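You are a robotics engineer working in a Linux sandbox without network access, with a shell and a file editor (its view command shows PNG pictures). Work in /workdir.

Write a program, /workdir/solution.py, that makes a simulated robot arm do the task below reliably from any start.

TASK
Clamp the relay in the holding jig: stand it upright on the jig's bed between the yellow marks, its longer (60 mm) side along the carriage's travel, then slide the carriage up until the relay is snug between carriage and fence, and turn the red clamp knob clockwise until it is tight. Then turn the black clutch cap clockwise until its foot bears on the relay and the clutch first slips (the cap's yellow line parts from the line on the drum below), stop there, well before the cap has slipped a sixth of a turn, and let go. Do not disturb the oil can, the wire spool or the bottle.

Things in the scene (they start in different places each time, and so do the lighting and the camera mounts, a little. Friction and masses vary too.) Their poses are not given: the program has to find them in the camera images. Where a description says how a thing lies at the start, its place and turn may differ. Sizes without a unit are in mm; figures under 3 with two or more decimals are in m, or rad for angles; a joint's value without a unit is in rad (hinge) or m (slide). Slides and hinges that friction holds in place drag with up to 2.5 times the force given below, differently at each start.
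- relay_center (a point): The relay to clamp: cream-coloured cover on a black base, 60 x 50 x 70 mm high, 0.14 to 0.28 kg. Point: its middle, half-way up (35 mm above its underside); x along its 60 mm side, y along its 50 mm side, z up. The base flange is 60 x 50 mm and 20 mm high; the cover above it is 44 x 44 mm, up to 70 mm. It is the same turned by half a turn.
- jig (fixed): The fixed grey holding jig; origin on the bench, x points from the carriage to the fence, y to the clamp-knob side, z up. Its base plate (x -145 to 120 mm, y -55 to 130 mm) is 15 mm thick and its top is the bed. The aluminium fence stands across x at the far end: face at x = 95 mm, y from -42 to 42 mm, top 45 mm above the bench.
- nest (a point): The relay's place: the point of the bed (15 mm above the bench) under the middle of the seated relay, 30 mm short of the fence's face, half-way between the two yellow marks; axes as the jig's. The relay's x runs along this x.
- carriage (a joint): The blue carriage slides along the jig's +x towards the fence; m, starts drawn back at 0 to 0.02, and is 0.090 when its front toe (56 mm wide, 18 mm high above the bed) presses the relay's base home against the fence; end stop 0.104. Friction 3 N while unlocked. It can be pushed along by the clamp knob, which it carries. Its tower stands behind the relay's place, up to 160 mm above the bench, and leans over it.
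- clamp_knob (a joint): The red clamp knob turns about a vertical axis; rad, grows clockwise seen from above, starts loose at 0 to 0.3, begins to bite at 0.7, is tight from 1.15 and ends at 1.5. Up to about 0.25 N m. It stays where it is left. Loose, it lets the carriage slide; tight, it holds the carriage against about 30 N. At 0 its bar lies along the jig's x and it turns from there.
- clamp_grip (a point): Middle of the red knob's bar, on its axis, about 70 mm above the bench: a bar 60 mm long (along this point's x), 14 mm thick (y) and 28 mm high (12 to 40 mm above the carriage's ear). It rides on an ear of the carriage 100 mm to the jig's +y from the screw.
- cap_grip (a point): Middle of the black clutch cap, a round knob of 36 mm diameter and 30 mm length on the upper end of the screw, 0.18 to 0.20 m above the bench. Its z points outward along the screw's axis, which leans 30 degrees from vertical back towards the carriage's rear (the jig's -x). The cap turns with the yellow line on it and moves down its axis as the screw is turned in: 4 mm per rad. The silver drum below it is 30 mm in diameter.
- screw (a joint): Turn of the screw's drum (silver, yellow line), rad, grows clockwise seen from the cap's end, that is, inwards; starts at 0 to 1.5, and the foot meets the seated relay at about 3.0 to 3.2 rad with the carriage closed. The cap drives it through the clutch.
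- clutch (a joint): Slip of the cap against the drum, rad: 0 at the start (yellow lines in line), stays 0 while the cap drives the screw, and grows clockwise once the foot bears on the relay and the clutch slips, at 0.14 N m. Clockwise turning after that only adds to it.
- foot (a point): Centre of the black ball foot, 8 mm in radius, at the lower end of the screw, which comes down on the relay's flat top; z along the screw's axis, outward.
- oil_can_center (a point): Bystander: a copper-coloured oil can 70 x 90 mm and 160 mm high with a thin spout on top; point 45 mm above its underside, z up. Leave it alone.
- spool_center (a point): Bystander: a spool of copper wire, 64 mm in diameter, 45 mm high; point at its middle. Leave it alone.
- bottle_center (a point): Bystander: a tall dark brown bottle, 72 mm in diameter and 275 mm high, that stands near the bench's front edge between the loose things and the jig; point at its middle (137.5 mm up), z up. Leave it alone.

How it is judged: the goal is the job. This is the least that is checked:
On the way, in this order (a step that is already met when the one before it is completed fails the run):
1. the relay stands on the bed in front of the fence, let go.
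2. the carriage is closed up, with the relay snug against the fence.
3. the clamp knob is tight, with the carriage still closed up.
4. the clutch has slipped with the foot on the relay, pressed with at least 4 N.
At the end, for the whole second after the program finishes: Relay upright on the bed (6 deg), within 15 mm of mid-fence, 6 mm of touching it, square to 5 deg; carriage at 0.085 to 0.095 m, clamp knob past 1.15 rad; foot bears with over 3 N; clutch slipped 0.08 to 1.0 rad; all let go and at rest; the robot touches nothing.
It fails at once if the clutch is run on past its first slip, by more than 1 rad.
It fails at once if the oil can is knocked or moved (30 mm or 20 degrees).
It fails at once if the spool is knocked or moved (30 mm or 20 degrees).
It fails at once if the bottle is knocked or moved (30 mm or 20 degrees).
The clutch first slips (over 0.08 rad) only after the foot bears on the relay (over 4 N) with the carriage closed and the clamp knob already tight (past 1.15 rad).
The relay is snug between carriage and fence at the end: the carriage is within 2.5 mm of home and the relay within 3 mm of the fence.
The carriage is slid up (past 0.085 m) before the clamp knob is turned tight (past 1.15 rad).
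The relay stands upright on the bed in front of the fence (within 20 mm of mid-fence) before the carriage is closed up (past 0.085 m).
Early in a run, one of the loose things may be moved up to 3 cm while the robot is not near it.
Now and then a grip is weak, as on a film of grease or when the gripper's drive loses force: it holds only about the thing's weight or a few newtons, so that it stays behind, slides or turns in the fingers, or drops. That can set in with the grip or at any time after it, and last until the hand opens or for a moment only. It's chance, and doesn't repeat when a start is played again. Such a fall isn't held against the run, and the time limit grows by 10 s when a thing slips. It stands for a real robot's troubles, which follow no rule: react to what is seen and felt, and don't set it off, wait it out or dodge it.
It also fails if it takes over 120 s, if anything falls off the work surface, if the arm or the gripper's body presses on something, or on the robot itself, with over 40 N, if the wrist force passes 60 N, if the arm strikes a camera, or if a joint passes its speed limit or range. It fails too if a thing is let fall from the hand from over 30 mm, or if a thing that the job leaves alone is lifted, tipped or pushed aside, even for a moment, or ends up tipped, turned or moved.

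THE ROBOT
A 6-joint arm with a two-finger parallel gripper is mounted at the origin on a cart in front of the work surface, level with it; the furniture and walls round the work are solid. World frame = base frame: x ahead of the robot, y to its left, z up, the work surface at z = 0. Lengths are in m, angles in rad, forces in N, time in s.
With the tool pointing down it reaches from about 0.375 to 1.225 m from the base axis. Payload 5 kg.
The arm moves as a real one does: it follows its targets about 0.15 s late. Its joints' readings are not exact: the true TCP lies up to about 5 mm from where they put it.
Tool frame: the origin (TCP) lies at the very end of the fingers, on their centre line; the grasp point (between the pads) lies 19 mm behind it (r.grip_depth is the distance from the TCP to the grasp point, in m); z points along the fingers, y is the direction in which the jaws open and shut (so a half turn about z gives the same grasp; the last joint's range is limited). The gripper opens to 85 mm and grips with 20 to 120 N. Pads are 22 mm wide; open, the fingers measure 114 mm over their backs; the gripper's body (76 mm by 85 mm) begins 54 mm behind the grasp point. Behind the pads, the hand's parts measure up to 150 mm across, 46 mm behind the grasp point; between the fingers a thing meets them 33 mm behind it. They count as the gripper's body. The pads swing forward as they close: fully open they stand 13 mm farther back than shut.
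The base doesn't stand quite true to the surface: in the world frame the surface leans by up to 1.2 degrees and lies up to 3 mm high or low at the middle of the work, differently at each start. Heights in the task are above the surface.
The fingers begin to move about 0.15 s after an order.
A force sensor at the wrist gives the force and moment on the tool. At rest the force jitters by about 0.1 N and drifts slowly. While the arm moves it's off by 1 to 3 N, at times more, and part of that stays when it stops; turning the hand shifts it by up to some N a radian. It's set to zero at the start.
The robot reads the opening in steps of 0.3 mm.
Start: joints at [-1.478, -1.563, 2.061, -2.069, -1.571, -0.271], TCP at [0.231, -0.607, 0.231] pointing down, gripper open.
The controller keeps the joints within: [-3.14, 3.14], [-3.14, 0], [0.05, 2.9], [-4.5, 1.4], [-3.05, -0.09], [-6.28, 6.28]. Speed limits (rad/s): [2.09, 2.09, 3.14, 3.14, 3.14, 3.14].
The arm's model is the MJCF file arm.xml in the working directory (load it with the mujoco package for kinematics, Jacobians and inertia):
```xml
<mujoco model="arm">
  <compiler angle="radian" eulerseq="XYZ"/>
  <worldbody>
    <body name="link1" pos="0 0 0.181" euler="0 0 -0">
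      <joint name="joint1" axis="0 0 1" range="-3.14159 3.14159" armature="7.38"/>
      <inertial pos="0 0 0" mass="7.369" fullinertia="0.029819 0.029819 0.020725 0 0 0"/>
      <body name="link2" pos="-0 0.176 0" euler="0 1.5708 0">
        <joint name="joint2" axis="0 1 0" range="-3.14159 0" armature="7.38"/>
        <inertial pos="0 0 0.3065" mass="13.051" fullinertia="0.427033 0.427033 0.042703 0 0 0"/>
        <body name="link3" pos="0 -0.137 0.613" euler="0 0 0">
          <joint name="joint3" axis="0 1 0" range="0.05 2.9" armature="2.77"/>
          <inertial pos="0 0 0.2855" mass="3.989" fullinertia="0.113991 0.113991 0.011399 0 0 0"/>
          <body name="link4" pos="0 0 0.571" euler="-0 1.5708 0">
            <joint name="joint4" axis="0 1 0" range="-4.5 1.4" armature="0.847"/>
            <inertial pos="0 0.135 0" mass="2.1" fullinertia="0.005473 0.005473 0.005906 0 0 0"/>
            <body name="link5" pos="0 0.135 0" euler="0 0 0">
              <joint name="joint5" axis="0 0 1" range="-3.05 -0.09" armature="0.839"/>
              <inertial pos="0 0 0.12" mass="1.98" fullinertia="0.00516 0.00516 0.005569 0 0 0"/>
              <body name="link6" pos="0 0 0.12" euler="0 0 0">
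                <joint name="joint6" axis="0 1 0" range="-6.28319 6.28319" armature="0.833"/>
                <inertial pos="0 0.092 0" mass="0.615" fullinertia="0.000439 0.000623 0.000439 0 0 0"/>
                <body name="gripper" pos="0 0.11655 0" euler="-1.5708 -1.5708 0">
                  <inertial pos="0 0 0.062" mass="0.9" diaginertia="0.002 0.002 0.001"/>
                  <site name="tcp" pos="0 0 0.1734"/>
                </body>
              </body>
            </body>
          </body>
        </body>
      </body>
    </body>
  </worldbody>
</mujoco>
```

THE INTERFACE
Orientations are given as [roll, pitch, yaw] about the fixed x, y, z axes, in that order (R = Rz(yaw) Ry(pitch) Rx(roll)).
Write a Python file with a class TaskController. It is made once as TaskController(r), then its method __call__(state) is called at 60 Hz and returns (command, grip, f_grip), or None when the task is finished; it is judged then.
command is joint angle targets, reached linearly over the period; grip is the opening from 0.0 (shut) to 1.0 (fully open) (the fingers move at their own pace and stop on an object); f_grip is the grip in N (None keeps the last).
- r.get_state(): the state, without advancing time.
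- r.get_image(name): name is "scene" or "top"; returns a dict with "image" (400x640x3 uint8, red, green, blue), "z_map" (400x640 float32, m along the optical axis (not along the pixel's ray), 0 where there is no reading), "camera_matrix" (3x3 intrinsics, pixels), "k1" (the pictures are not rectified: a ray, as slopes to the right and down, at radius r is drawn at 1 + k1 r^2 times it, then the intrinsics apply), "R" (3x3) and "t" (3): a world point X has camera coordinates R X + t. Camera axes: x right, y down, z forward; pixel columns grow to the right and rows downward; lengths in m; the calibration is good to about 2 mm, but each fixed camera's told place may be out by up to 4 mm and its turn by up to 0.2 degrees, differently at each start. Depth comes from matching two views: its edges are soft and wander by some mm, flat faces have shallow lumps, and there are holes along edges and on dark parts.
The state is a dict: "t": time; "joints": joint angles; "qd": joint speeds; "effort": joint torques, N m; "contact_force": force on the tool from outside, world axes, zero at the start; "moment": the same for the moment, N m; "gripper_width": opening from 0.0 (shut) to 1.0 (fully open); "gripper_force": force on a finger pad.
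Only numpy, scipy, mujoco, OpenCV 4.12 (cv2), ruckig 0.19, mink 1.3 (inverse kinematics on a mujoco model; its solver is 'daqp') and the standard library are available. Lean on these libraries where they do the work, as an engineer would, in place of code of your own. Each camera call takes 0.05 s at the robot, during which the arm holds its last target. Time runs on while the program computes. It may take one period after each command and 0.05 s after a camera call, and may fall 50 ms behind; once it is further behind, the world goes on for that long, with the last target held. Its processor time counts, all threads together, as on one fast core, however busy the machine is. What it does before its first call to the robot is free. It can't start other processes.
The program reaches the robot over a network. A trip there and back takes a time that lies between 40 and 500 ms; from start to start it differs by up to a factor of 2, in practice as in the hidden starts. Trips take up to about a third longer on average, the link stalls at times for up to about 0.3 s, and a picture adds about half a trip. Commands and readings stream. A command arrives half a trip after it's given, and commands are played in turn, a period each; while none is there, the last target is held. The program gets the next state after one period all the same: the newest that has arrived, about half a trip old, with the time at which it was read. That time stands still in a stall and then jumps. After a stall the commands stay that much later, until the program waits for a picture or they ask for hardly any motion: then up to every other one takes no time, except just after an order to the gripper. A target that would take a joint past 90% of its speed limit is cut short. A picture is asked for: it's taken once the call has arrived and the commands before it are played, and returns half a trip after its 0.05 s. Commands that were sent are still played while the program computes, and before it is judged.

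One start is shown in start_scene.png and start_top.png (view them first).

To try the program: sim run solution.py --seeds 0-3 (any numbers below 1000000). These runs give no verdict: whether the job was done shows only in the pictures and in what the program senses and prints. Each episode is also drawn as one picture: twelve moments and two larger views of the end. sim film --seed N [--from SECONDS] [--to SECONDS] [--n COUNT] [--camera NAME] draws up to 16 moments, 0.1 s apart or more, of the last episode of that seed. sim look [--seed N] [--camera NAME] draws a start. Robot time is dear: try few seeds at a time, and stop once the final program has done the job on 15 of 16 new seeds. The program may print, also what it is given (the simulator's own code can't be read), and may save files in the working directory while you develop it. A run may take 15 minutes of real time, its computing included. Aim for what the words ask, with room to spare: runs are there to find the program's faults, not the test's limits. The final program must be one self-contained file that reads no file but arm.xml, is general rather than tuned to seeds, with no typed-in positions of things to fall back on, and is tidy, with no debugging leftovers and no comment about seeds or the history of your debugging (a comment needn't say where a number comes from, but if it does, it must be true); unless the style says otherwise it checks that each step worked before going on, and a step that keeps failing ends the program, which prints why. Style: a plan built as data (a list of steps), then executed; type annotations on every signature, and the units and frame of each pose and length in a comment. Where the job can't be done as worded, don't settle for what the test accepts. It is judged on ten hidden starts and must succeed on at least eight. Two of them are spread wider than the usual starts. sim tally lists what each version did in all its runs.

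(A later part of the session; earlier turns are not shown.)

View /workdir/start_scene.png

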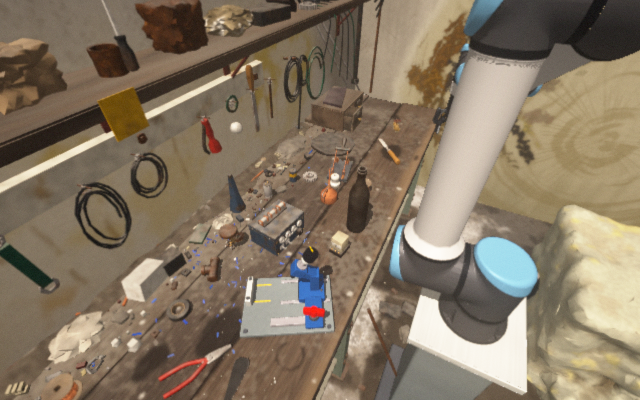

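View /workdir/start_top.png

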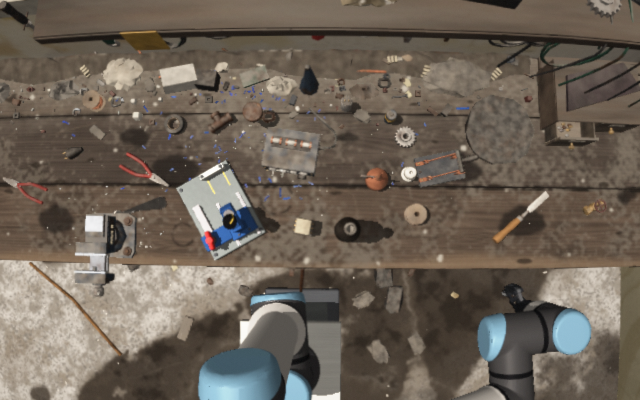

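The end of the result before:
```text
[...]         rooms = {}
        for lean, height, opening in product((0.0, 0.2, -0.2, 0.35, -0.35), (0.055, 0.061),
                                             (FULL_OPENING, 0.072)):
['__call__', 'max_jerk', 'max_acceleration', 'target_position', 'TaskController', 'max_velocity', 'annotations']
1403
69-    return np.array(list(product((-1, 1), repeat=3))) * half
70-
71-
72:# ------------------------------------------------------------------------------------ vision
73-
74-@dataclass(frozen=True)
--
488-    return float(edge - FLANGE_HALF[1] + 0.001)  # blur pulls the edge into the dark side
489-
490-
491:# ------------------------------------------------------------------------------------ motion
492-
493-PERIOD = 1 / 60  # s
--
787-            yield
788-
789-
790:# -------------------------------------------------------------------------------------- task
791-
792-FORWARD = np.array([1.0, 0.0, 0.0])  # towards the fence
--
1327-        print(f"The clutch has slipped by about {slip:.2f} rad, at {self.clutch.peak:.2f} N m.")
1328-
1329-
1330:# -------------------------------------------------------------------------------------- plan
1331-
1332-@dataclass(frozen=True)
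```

```bash
cd /workdir && md5sum solution.py && sim run solution.py --seeds 100-103 2>&1 | tee f0.txt
```

```text
b01609b1a700e231f944539625db1330  solution.py
seed 100: ran (71.14 s, 0.62 s of it while the program computed)
  peaks (forces smoothed over 0.04 s; joint_speed as a share of its limit): {'wrist_N': 26.62, 'joint_speed': 0.63}
  printed:
      1.6 s  done: survey the bench
      4.9 s  done: approach the relay
      7.9 s  done: find the relay
      7.9 s  done: have the relay upright
     12.5 s  done: pick the relay up
     17.6 s  done: carry the relay to the jig
    The relay stands -1.5 mm from mid-way between the marks.
     35.7 s  done: stand the relay on the bed
     47.6 s  done: slide the carriage up
    The knob is at 1.35 rad, the carriage +0.3 mm from home.
     54.8 s  done: tighten the knob
    The clutch has slipped by about 0.44 rad, at 0.19 N m.
     68.9 s  done: turn the cap until the clutch slips
seed 101: ran (64.08 s, 0.5 s of it while the program computed)
  peaks (forces smoothed over 0.04 s; joint_speed as a share of its limit): {'wrist_N': 30.97, 'joint_speed': 0.67}
  printed:
      1.4 s  done: survey the bench
      4.0 s  done: approach the relay
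      6.7 s  done: find the relay
      6.7 s  done: have the relay upright
     11.1 s  done: pick the relay up
     15.4 s  done: carry the relay to the jig
    The relay stands +0.1 mm from mid-way between the marks.
     31.5 s  done: stand the relay on the bed
     42.6 s  done: slide the carriage up
    The knob is at 1.33 rad, the carriage -0.1 mm from home.
     49.6 s  done: tighten the knob
    The clutch has slipped by about 0.43 rad, at 0.20 N m.
     62.1 s  done: turn the cap until the clutch slips
seed 102: ran (64.73 s, 0.57 s of it while the program computed)
  peaks (forces smoothed over 0.04 s; joint_speed as a share of its limit): {'wrist_N': 28.2, 'joint_speed': 0.69}
  printed:
      1.3 s  done: survey the bench
      4.0 s  done: approach the relay
      6.8 s  done: find the relay
      6.8 s  done: have the relay upright
     11.0 s  done: pick the relay up
     15.5 s  done: carry the relay to the jig
    The relay stands +0.4 mm from mid-way between the marks.
     30.4 s  done: stand the relay on the bed
     41.6 s  done: slide the carriage up
    The knob is at 1.37 rad, the carriage -0.2 mm from home.
     48.5 s  done: tighten the knob
    The clutch has slipped by about 0.55 rad, at 0.19 N m.
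     62.7 s  done: turn the cap until the clutch slips
seed 103: ran (100.78 s, 0.85 s of it while the program computed)
  peaks (forces smoothed over 0.04 s; joint_speed as a share of its limit): {'wrist_N': 32.29, 'joint_speed': 0.68}
  printed:
      1.6 s  done: survey the bench
      4.8 s  done: approach the relay
      7.8 s  done: find the relay
      7.8 s  done: have the relay upright
     12.2 s  done: pick the relay up
     16.9 s  done: carry the relay to the jig
     33.4 s  failed: stand the relay on the bed: the relay stands at x -132 mm, y 158 mm, turned by 50 degrees
     33.4 s  done: find the relay
     33.4 s  done: have the relay upright
     38.1 s  failed: pick the relay up: the relay stayed behind
     42.6 s  done: find the relay
     42.6 s  done: have the relay upright
     47.4 s  done: pick the relay up
     49.2 s  done: carry the relay to the jig
    The relay stands +1.4 mm from mid-way between the marks.
     65.6 s  done: stand the relay on the bed
     77.5 s  done: slide the carriage up
    The knob is at 1.36 rad, the carriage +0.5 mm from home.
     84.5 s  done: tighten the knob
    The clutch has slipped by about 0.41 rad, at 0.12 N m.
     98.4 s  done: turn the cap until the clutch slips
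seed 100 drawn, picture: /workdir/pics/film_42_100.png
seed 101 drawn, picture: /workdir/pics/film_42_101.png
seed 102 drawn, picture: /workdir/pics/film_42_102.png
seed 103 drawn, picture: /workdir/pics/film_42_103.png
4 run
```

View /workdir/pics/film_42_103.png

```bash
cd /workdir && sim film --seed 103 --from 10 --to 25 --n 16; sim tally | tail -30
```

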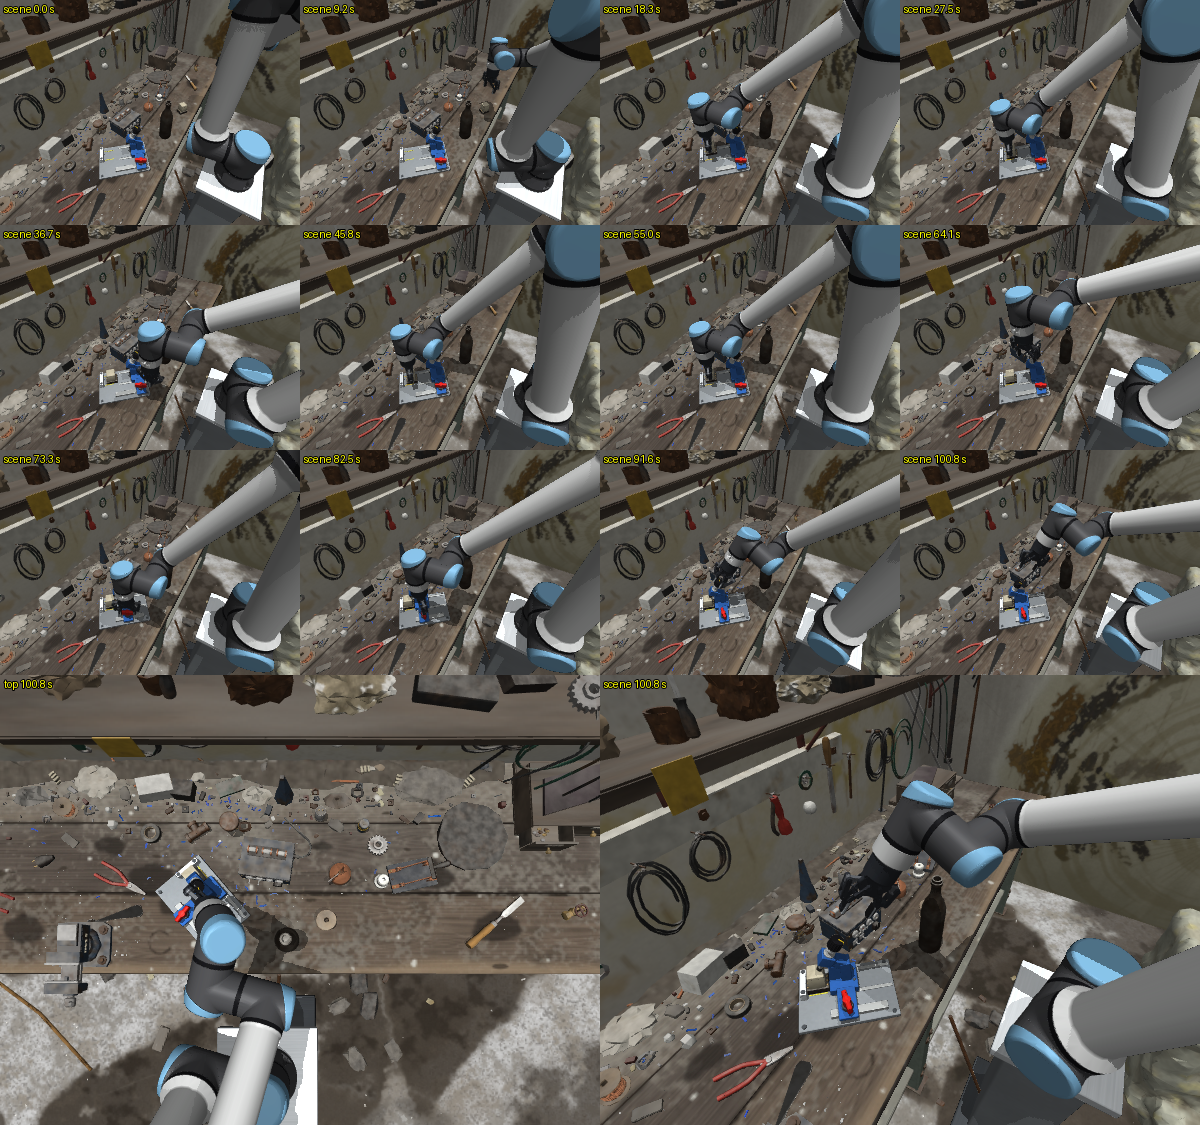

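```text
picture: /workdir/pics/part_4_103.png
versions 1-6: 12 runs
version 7, dev.py: 1 runs, on seeds 1; peak wrist force 60 N, highest fall 0 mm, largest shift of a thing to be left alone 0 mm
version 8, dev.py: 1 runs, on seeds 2; peak wrist force 47 N, highest fall 0 mm, largest shift of a thing to be left alone 0 mm
version 9, dev.py: 1 runs, on seeds 2; peak wrist force 40 N, highest fall 0 mm, largest shift of a thing to be left alone 0 mm
version 10, dev.py: 4 runs, on seeds 3-6; peak wrist force 31 N, highest fall 366 mm, largest shift of a thing to be left alone 1265 mm
version 11, dev.py: 8 runs, on seeds 7-14; peak wrist force 30 N, highest fall 0 mm, largest shift of a thing to be left alone 0 mm
version 12, dev.py: 4 runs, on seeds 13-16; peak wrist force 29 N, highest fall 0 mm, largest shift of a thing to be left alone 0 mm
version 13, dev.py: 3 runs, on seeds 16-18; peak wrist force 63 N, highest fall 14 mm, largest shift of a thing to be left alone 0 mm
version 14, dev_a.py: 1 runs, on seeds 19; peak wrist force 37 N, highest fall 0 mm, largest shift of a thing to be left alone 0 mm
version 15, dev_b.py: 1 runs, on seeds 20; peak wrist force 0 N, highest fall 0 mm, largest shift of a thing to be left alone 0 mm
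version 16, dev_b.py: 1 runs, on seeds 20; peak wrist force 28 N, highest fall 0 mm, largest shift of a thing to be left alone 0 mm
version 17, dev_b.py: 1 runs, on seeds 20; peak wrist force 29 N, highest fall 0 mm, largest shift of a thing to be left alone 0 mm
version 18, solution.py as it stands: 4 runs, on seeds 100-103; peak wrist force 32 N, highest fall 0 mm, largest shift of a thing to be left alone 0 mm
```

```bash
cd /workdir && ls -t pics | tail -80 | tr '\n' ' '; ls -la o*.txt; ls old data | head -80; sim tally --help | head -20; sim film --help | head -30
```

```bash
cd /workdir && sim film --seed 103 --from 31 --to 43 --n 12 --camera top; cat tail.py
```

```text
part_4_103.png film_42_103.png film_42_102.png film_42_101.png film_42_100.png film_38_20.png film_37_20.png film_36_20.png film_35_19.png part_3_18.png film_34_18.png film_34_17.png film_34_16.png film_31_16.png film_31_15.png film_31_14.png film_31_13.png film_27_14.png film_27_13.png film_27_12.png film_27_11.png film_27_10.png film_27_9.png film_27_8.png film_27_7.png part_2_5.png film_19_6.png film_19_5.png film_19_4.png film_19_3.png film_15_2.png film_14_2.png film_13_1.png film_12_1.png film_10_1.png part_1_1.png part_0_1.png film_9_1.png -rw-r--r-- 1 agent agent 303 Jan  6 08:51 o0.txt
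-rw-r--r-- 1 agent agent 304 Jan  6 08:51 o1.txt
-rw-r--r-- 1 agent agent 304 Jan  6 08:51 o2.txt
-rw-r--r-- 1 agent agent 659 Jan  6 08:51 o3.txt
data:
c0.pkl
c1.pkl
c2.pkl
c3.pkl
c4.pkl
c5.pkl
c6.pkl
c7.pkl
e385995235.pkl
e551763875.pkl
e642170851.pkl
e697249489.pkl
res.pkl

old:
e12458559.pkl
e149256325.pkl
e152665902.pkl
e170538932.pkl
e175562052.pkl
e275745670.pkl
e346562016.pkl
e355261720.pkl
e372206344.pkl
e41980672.pkl
e506817861.pkl
e532118759.pkl
e611611606.pkl
e668729002.pkl
e67358171.pkl
e675243939.pkl
e680788843.pkl
e691239501.pkl
e76259530.pkl
e81401269.pkl
e92016979.pkl
e937820087.pkl
usage: sim tally [-h] [program]

positional arguments:
  program

options:
  -h, --help  show this help message and exit
usage: sim film [-h] [--seed SEED] [--from START] [--to STOP] [--n N]
                [--camera CAMERA]

options:
  -h, --help       show this help message and exit
  --seed SEED
  --from START
  --to STOP
  --n N
  --camera CAMERA
```

```text
picture: /workdir/pics/part_5_103.png

import pickle,time
_TC=TaskController
class TaskController(_TC):
    def __init__(s,r):
        name=f'data/e{time.time_ns()%10**9}.pkl';print(name);f=s.f=open(name,'wb',buffering=0)
        class R:
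            grip_depth=r.grip_depth
            def get_state(_): return r.get_state()
            def get_image(_,n):
                sh=r.get_image(n);pickle.dump(('shot',(s.job.tag,n),sh),f);return sh
        super().__init__(R());s.job.tag=''
    def __call__(s,st):
        o=super().__call__(st);h=s.hand
        pickle.dump((s.job.tag,st['t'],h.pose.copy(),h.measured,h.force,h.torque,h.width,st['gripper_force'],h.opening),s.f)
        return o
np.set_printoptions(precision=4,suppress=True,legacy='1.25')
```

View /workdir/pics/part_5_103.png

View /workdir/pics/film_19_3.png

View /workdir/pics/film_19_4.png

View /workdir/pics/film_19_5.png

View /workdir/pics/film_19_6.png

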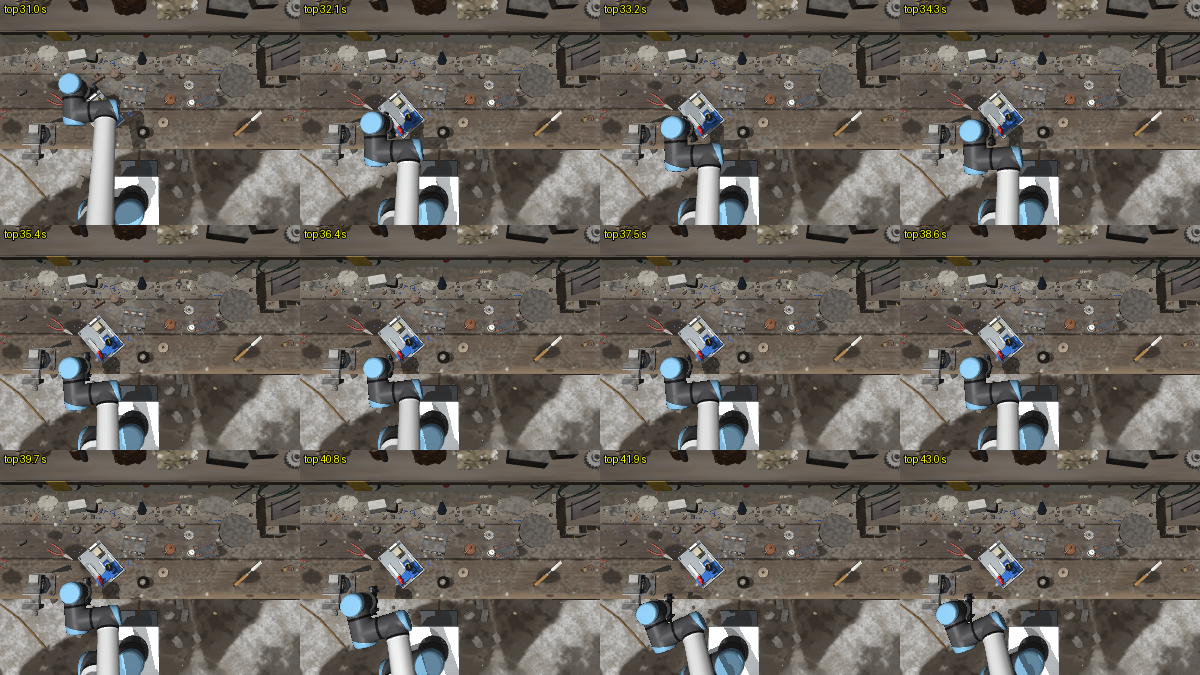

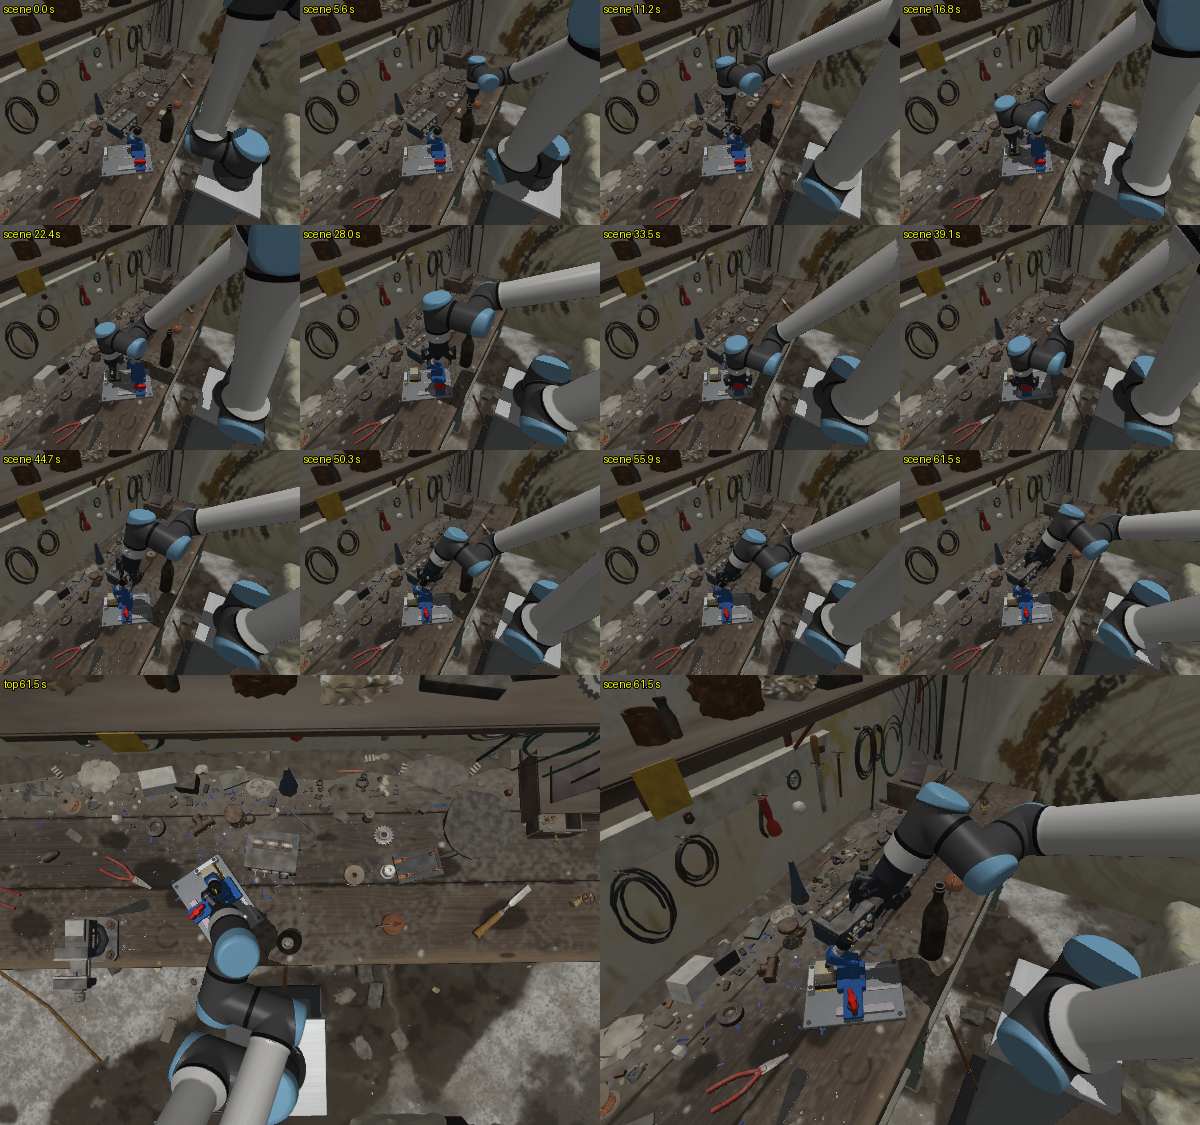

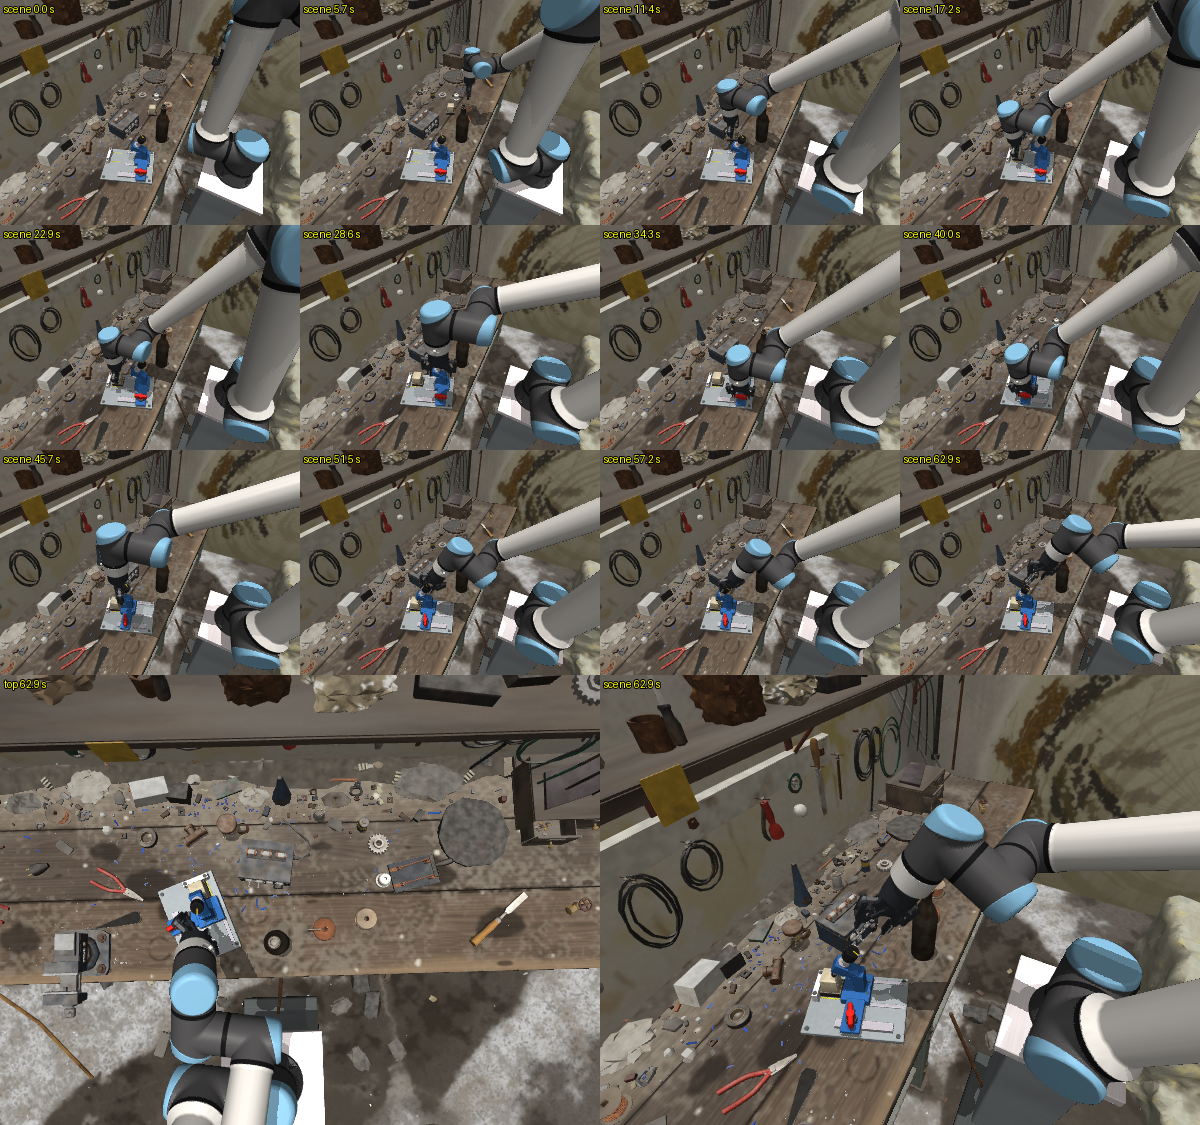

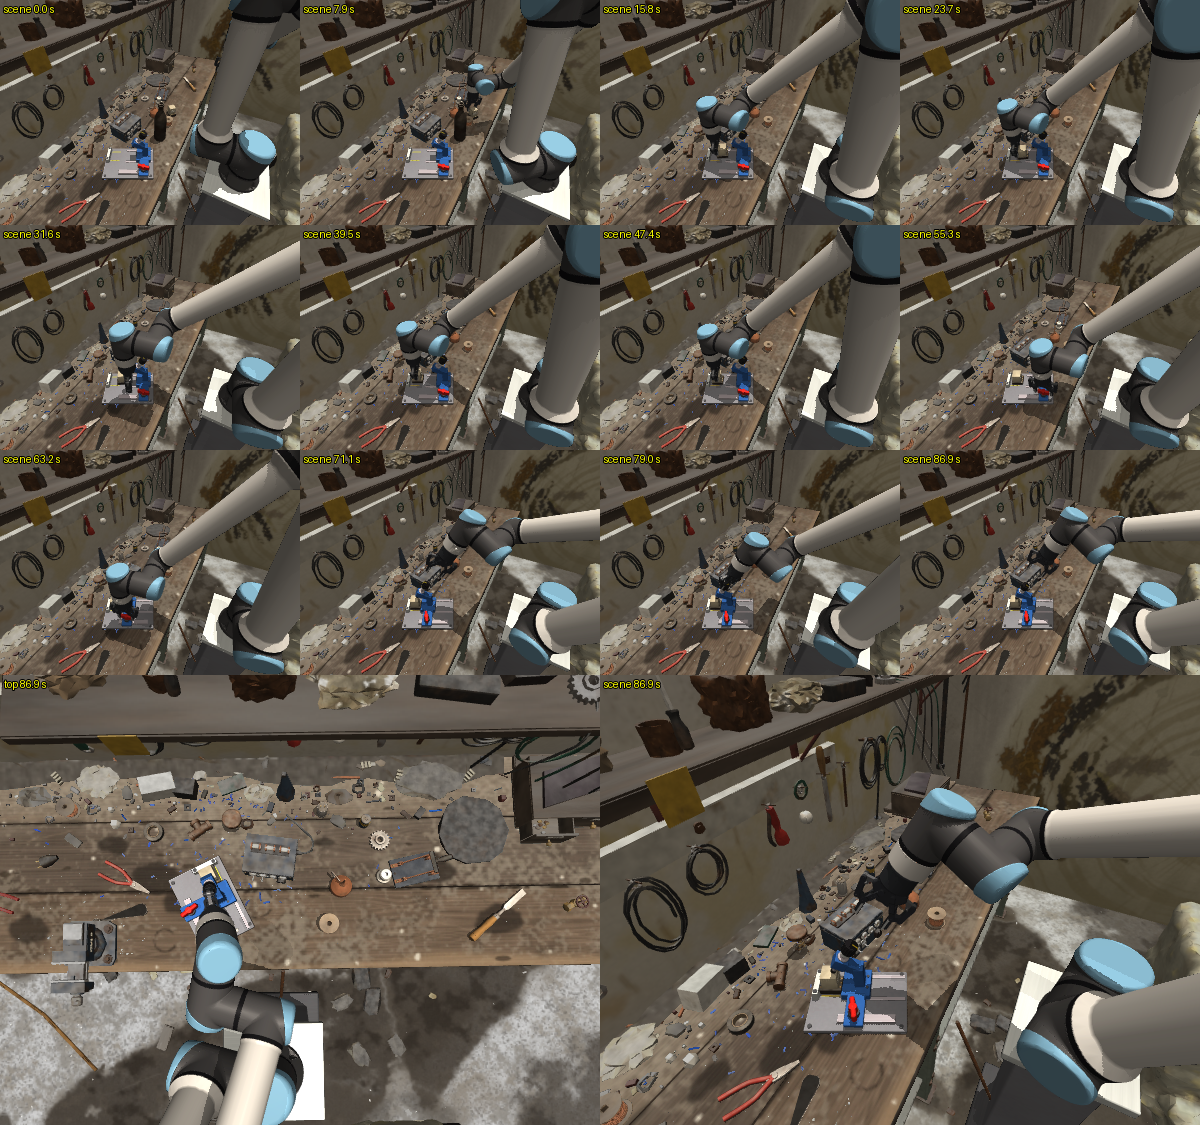

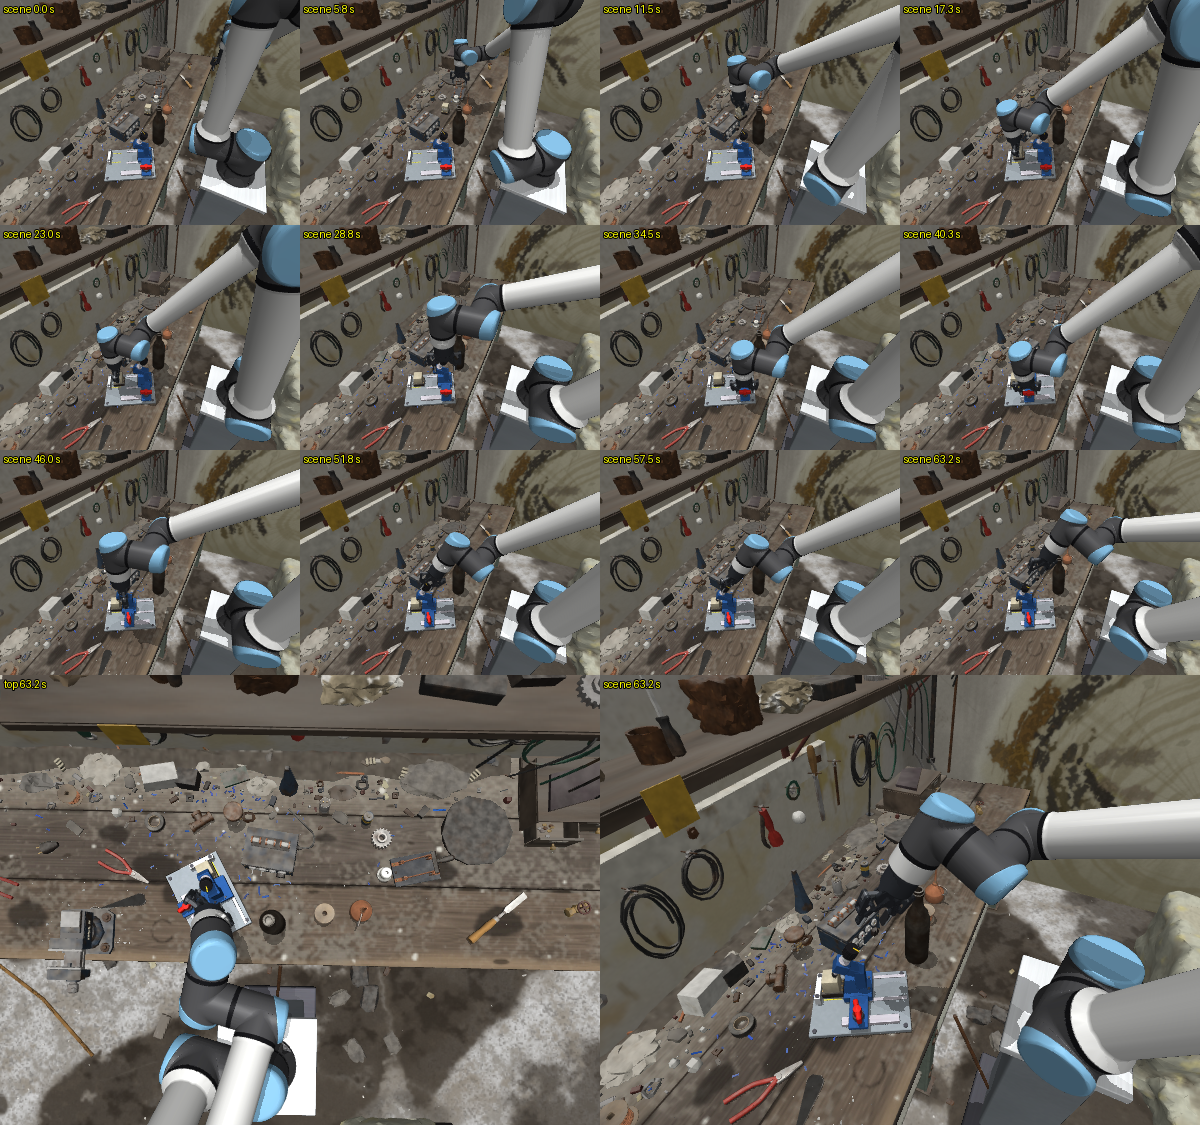

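```bash
cd /workdir && sim film --seed 5 --from 8.5 --to 13 --n 16 ; sim film --seed 5 --from 8.5 --to 13 --n 16 --camera top
```

```text
picture: /workdir/pics/part_6_5.png
picture: /workdir/pics/part_7_5.png
```

View /workdir/pics/part_6_5.png

View /workdir/pics/part_7_5.png

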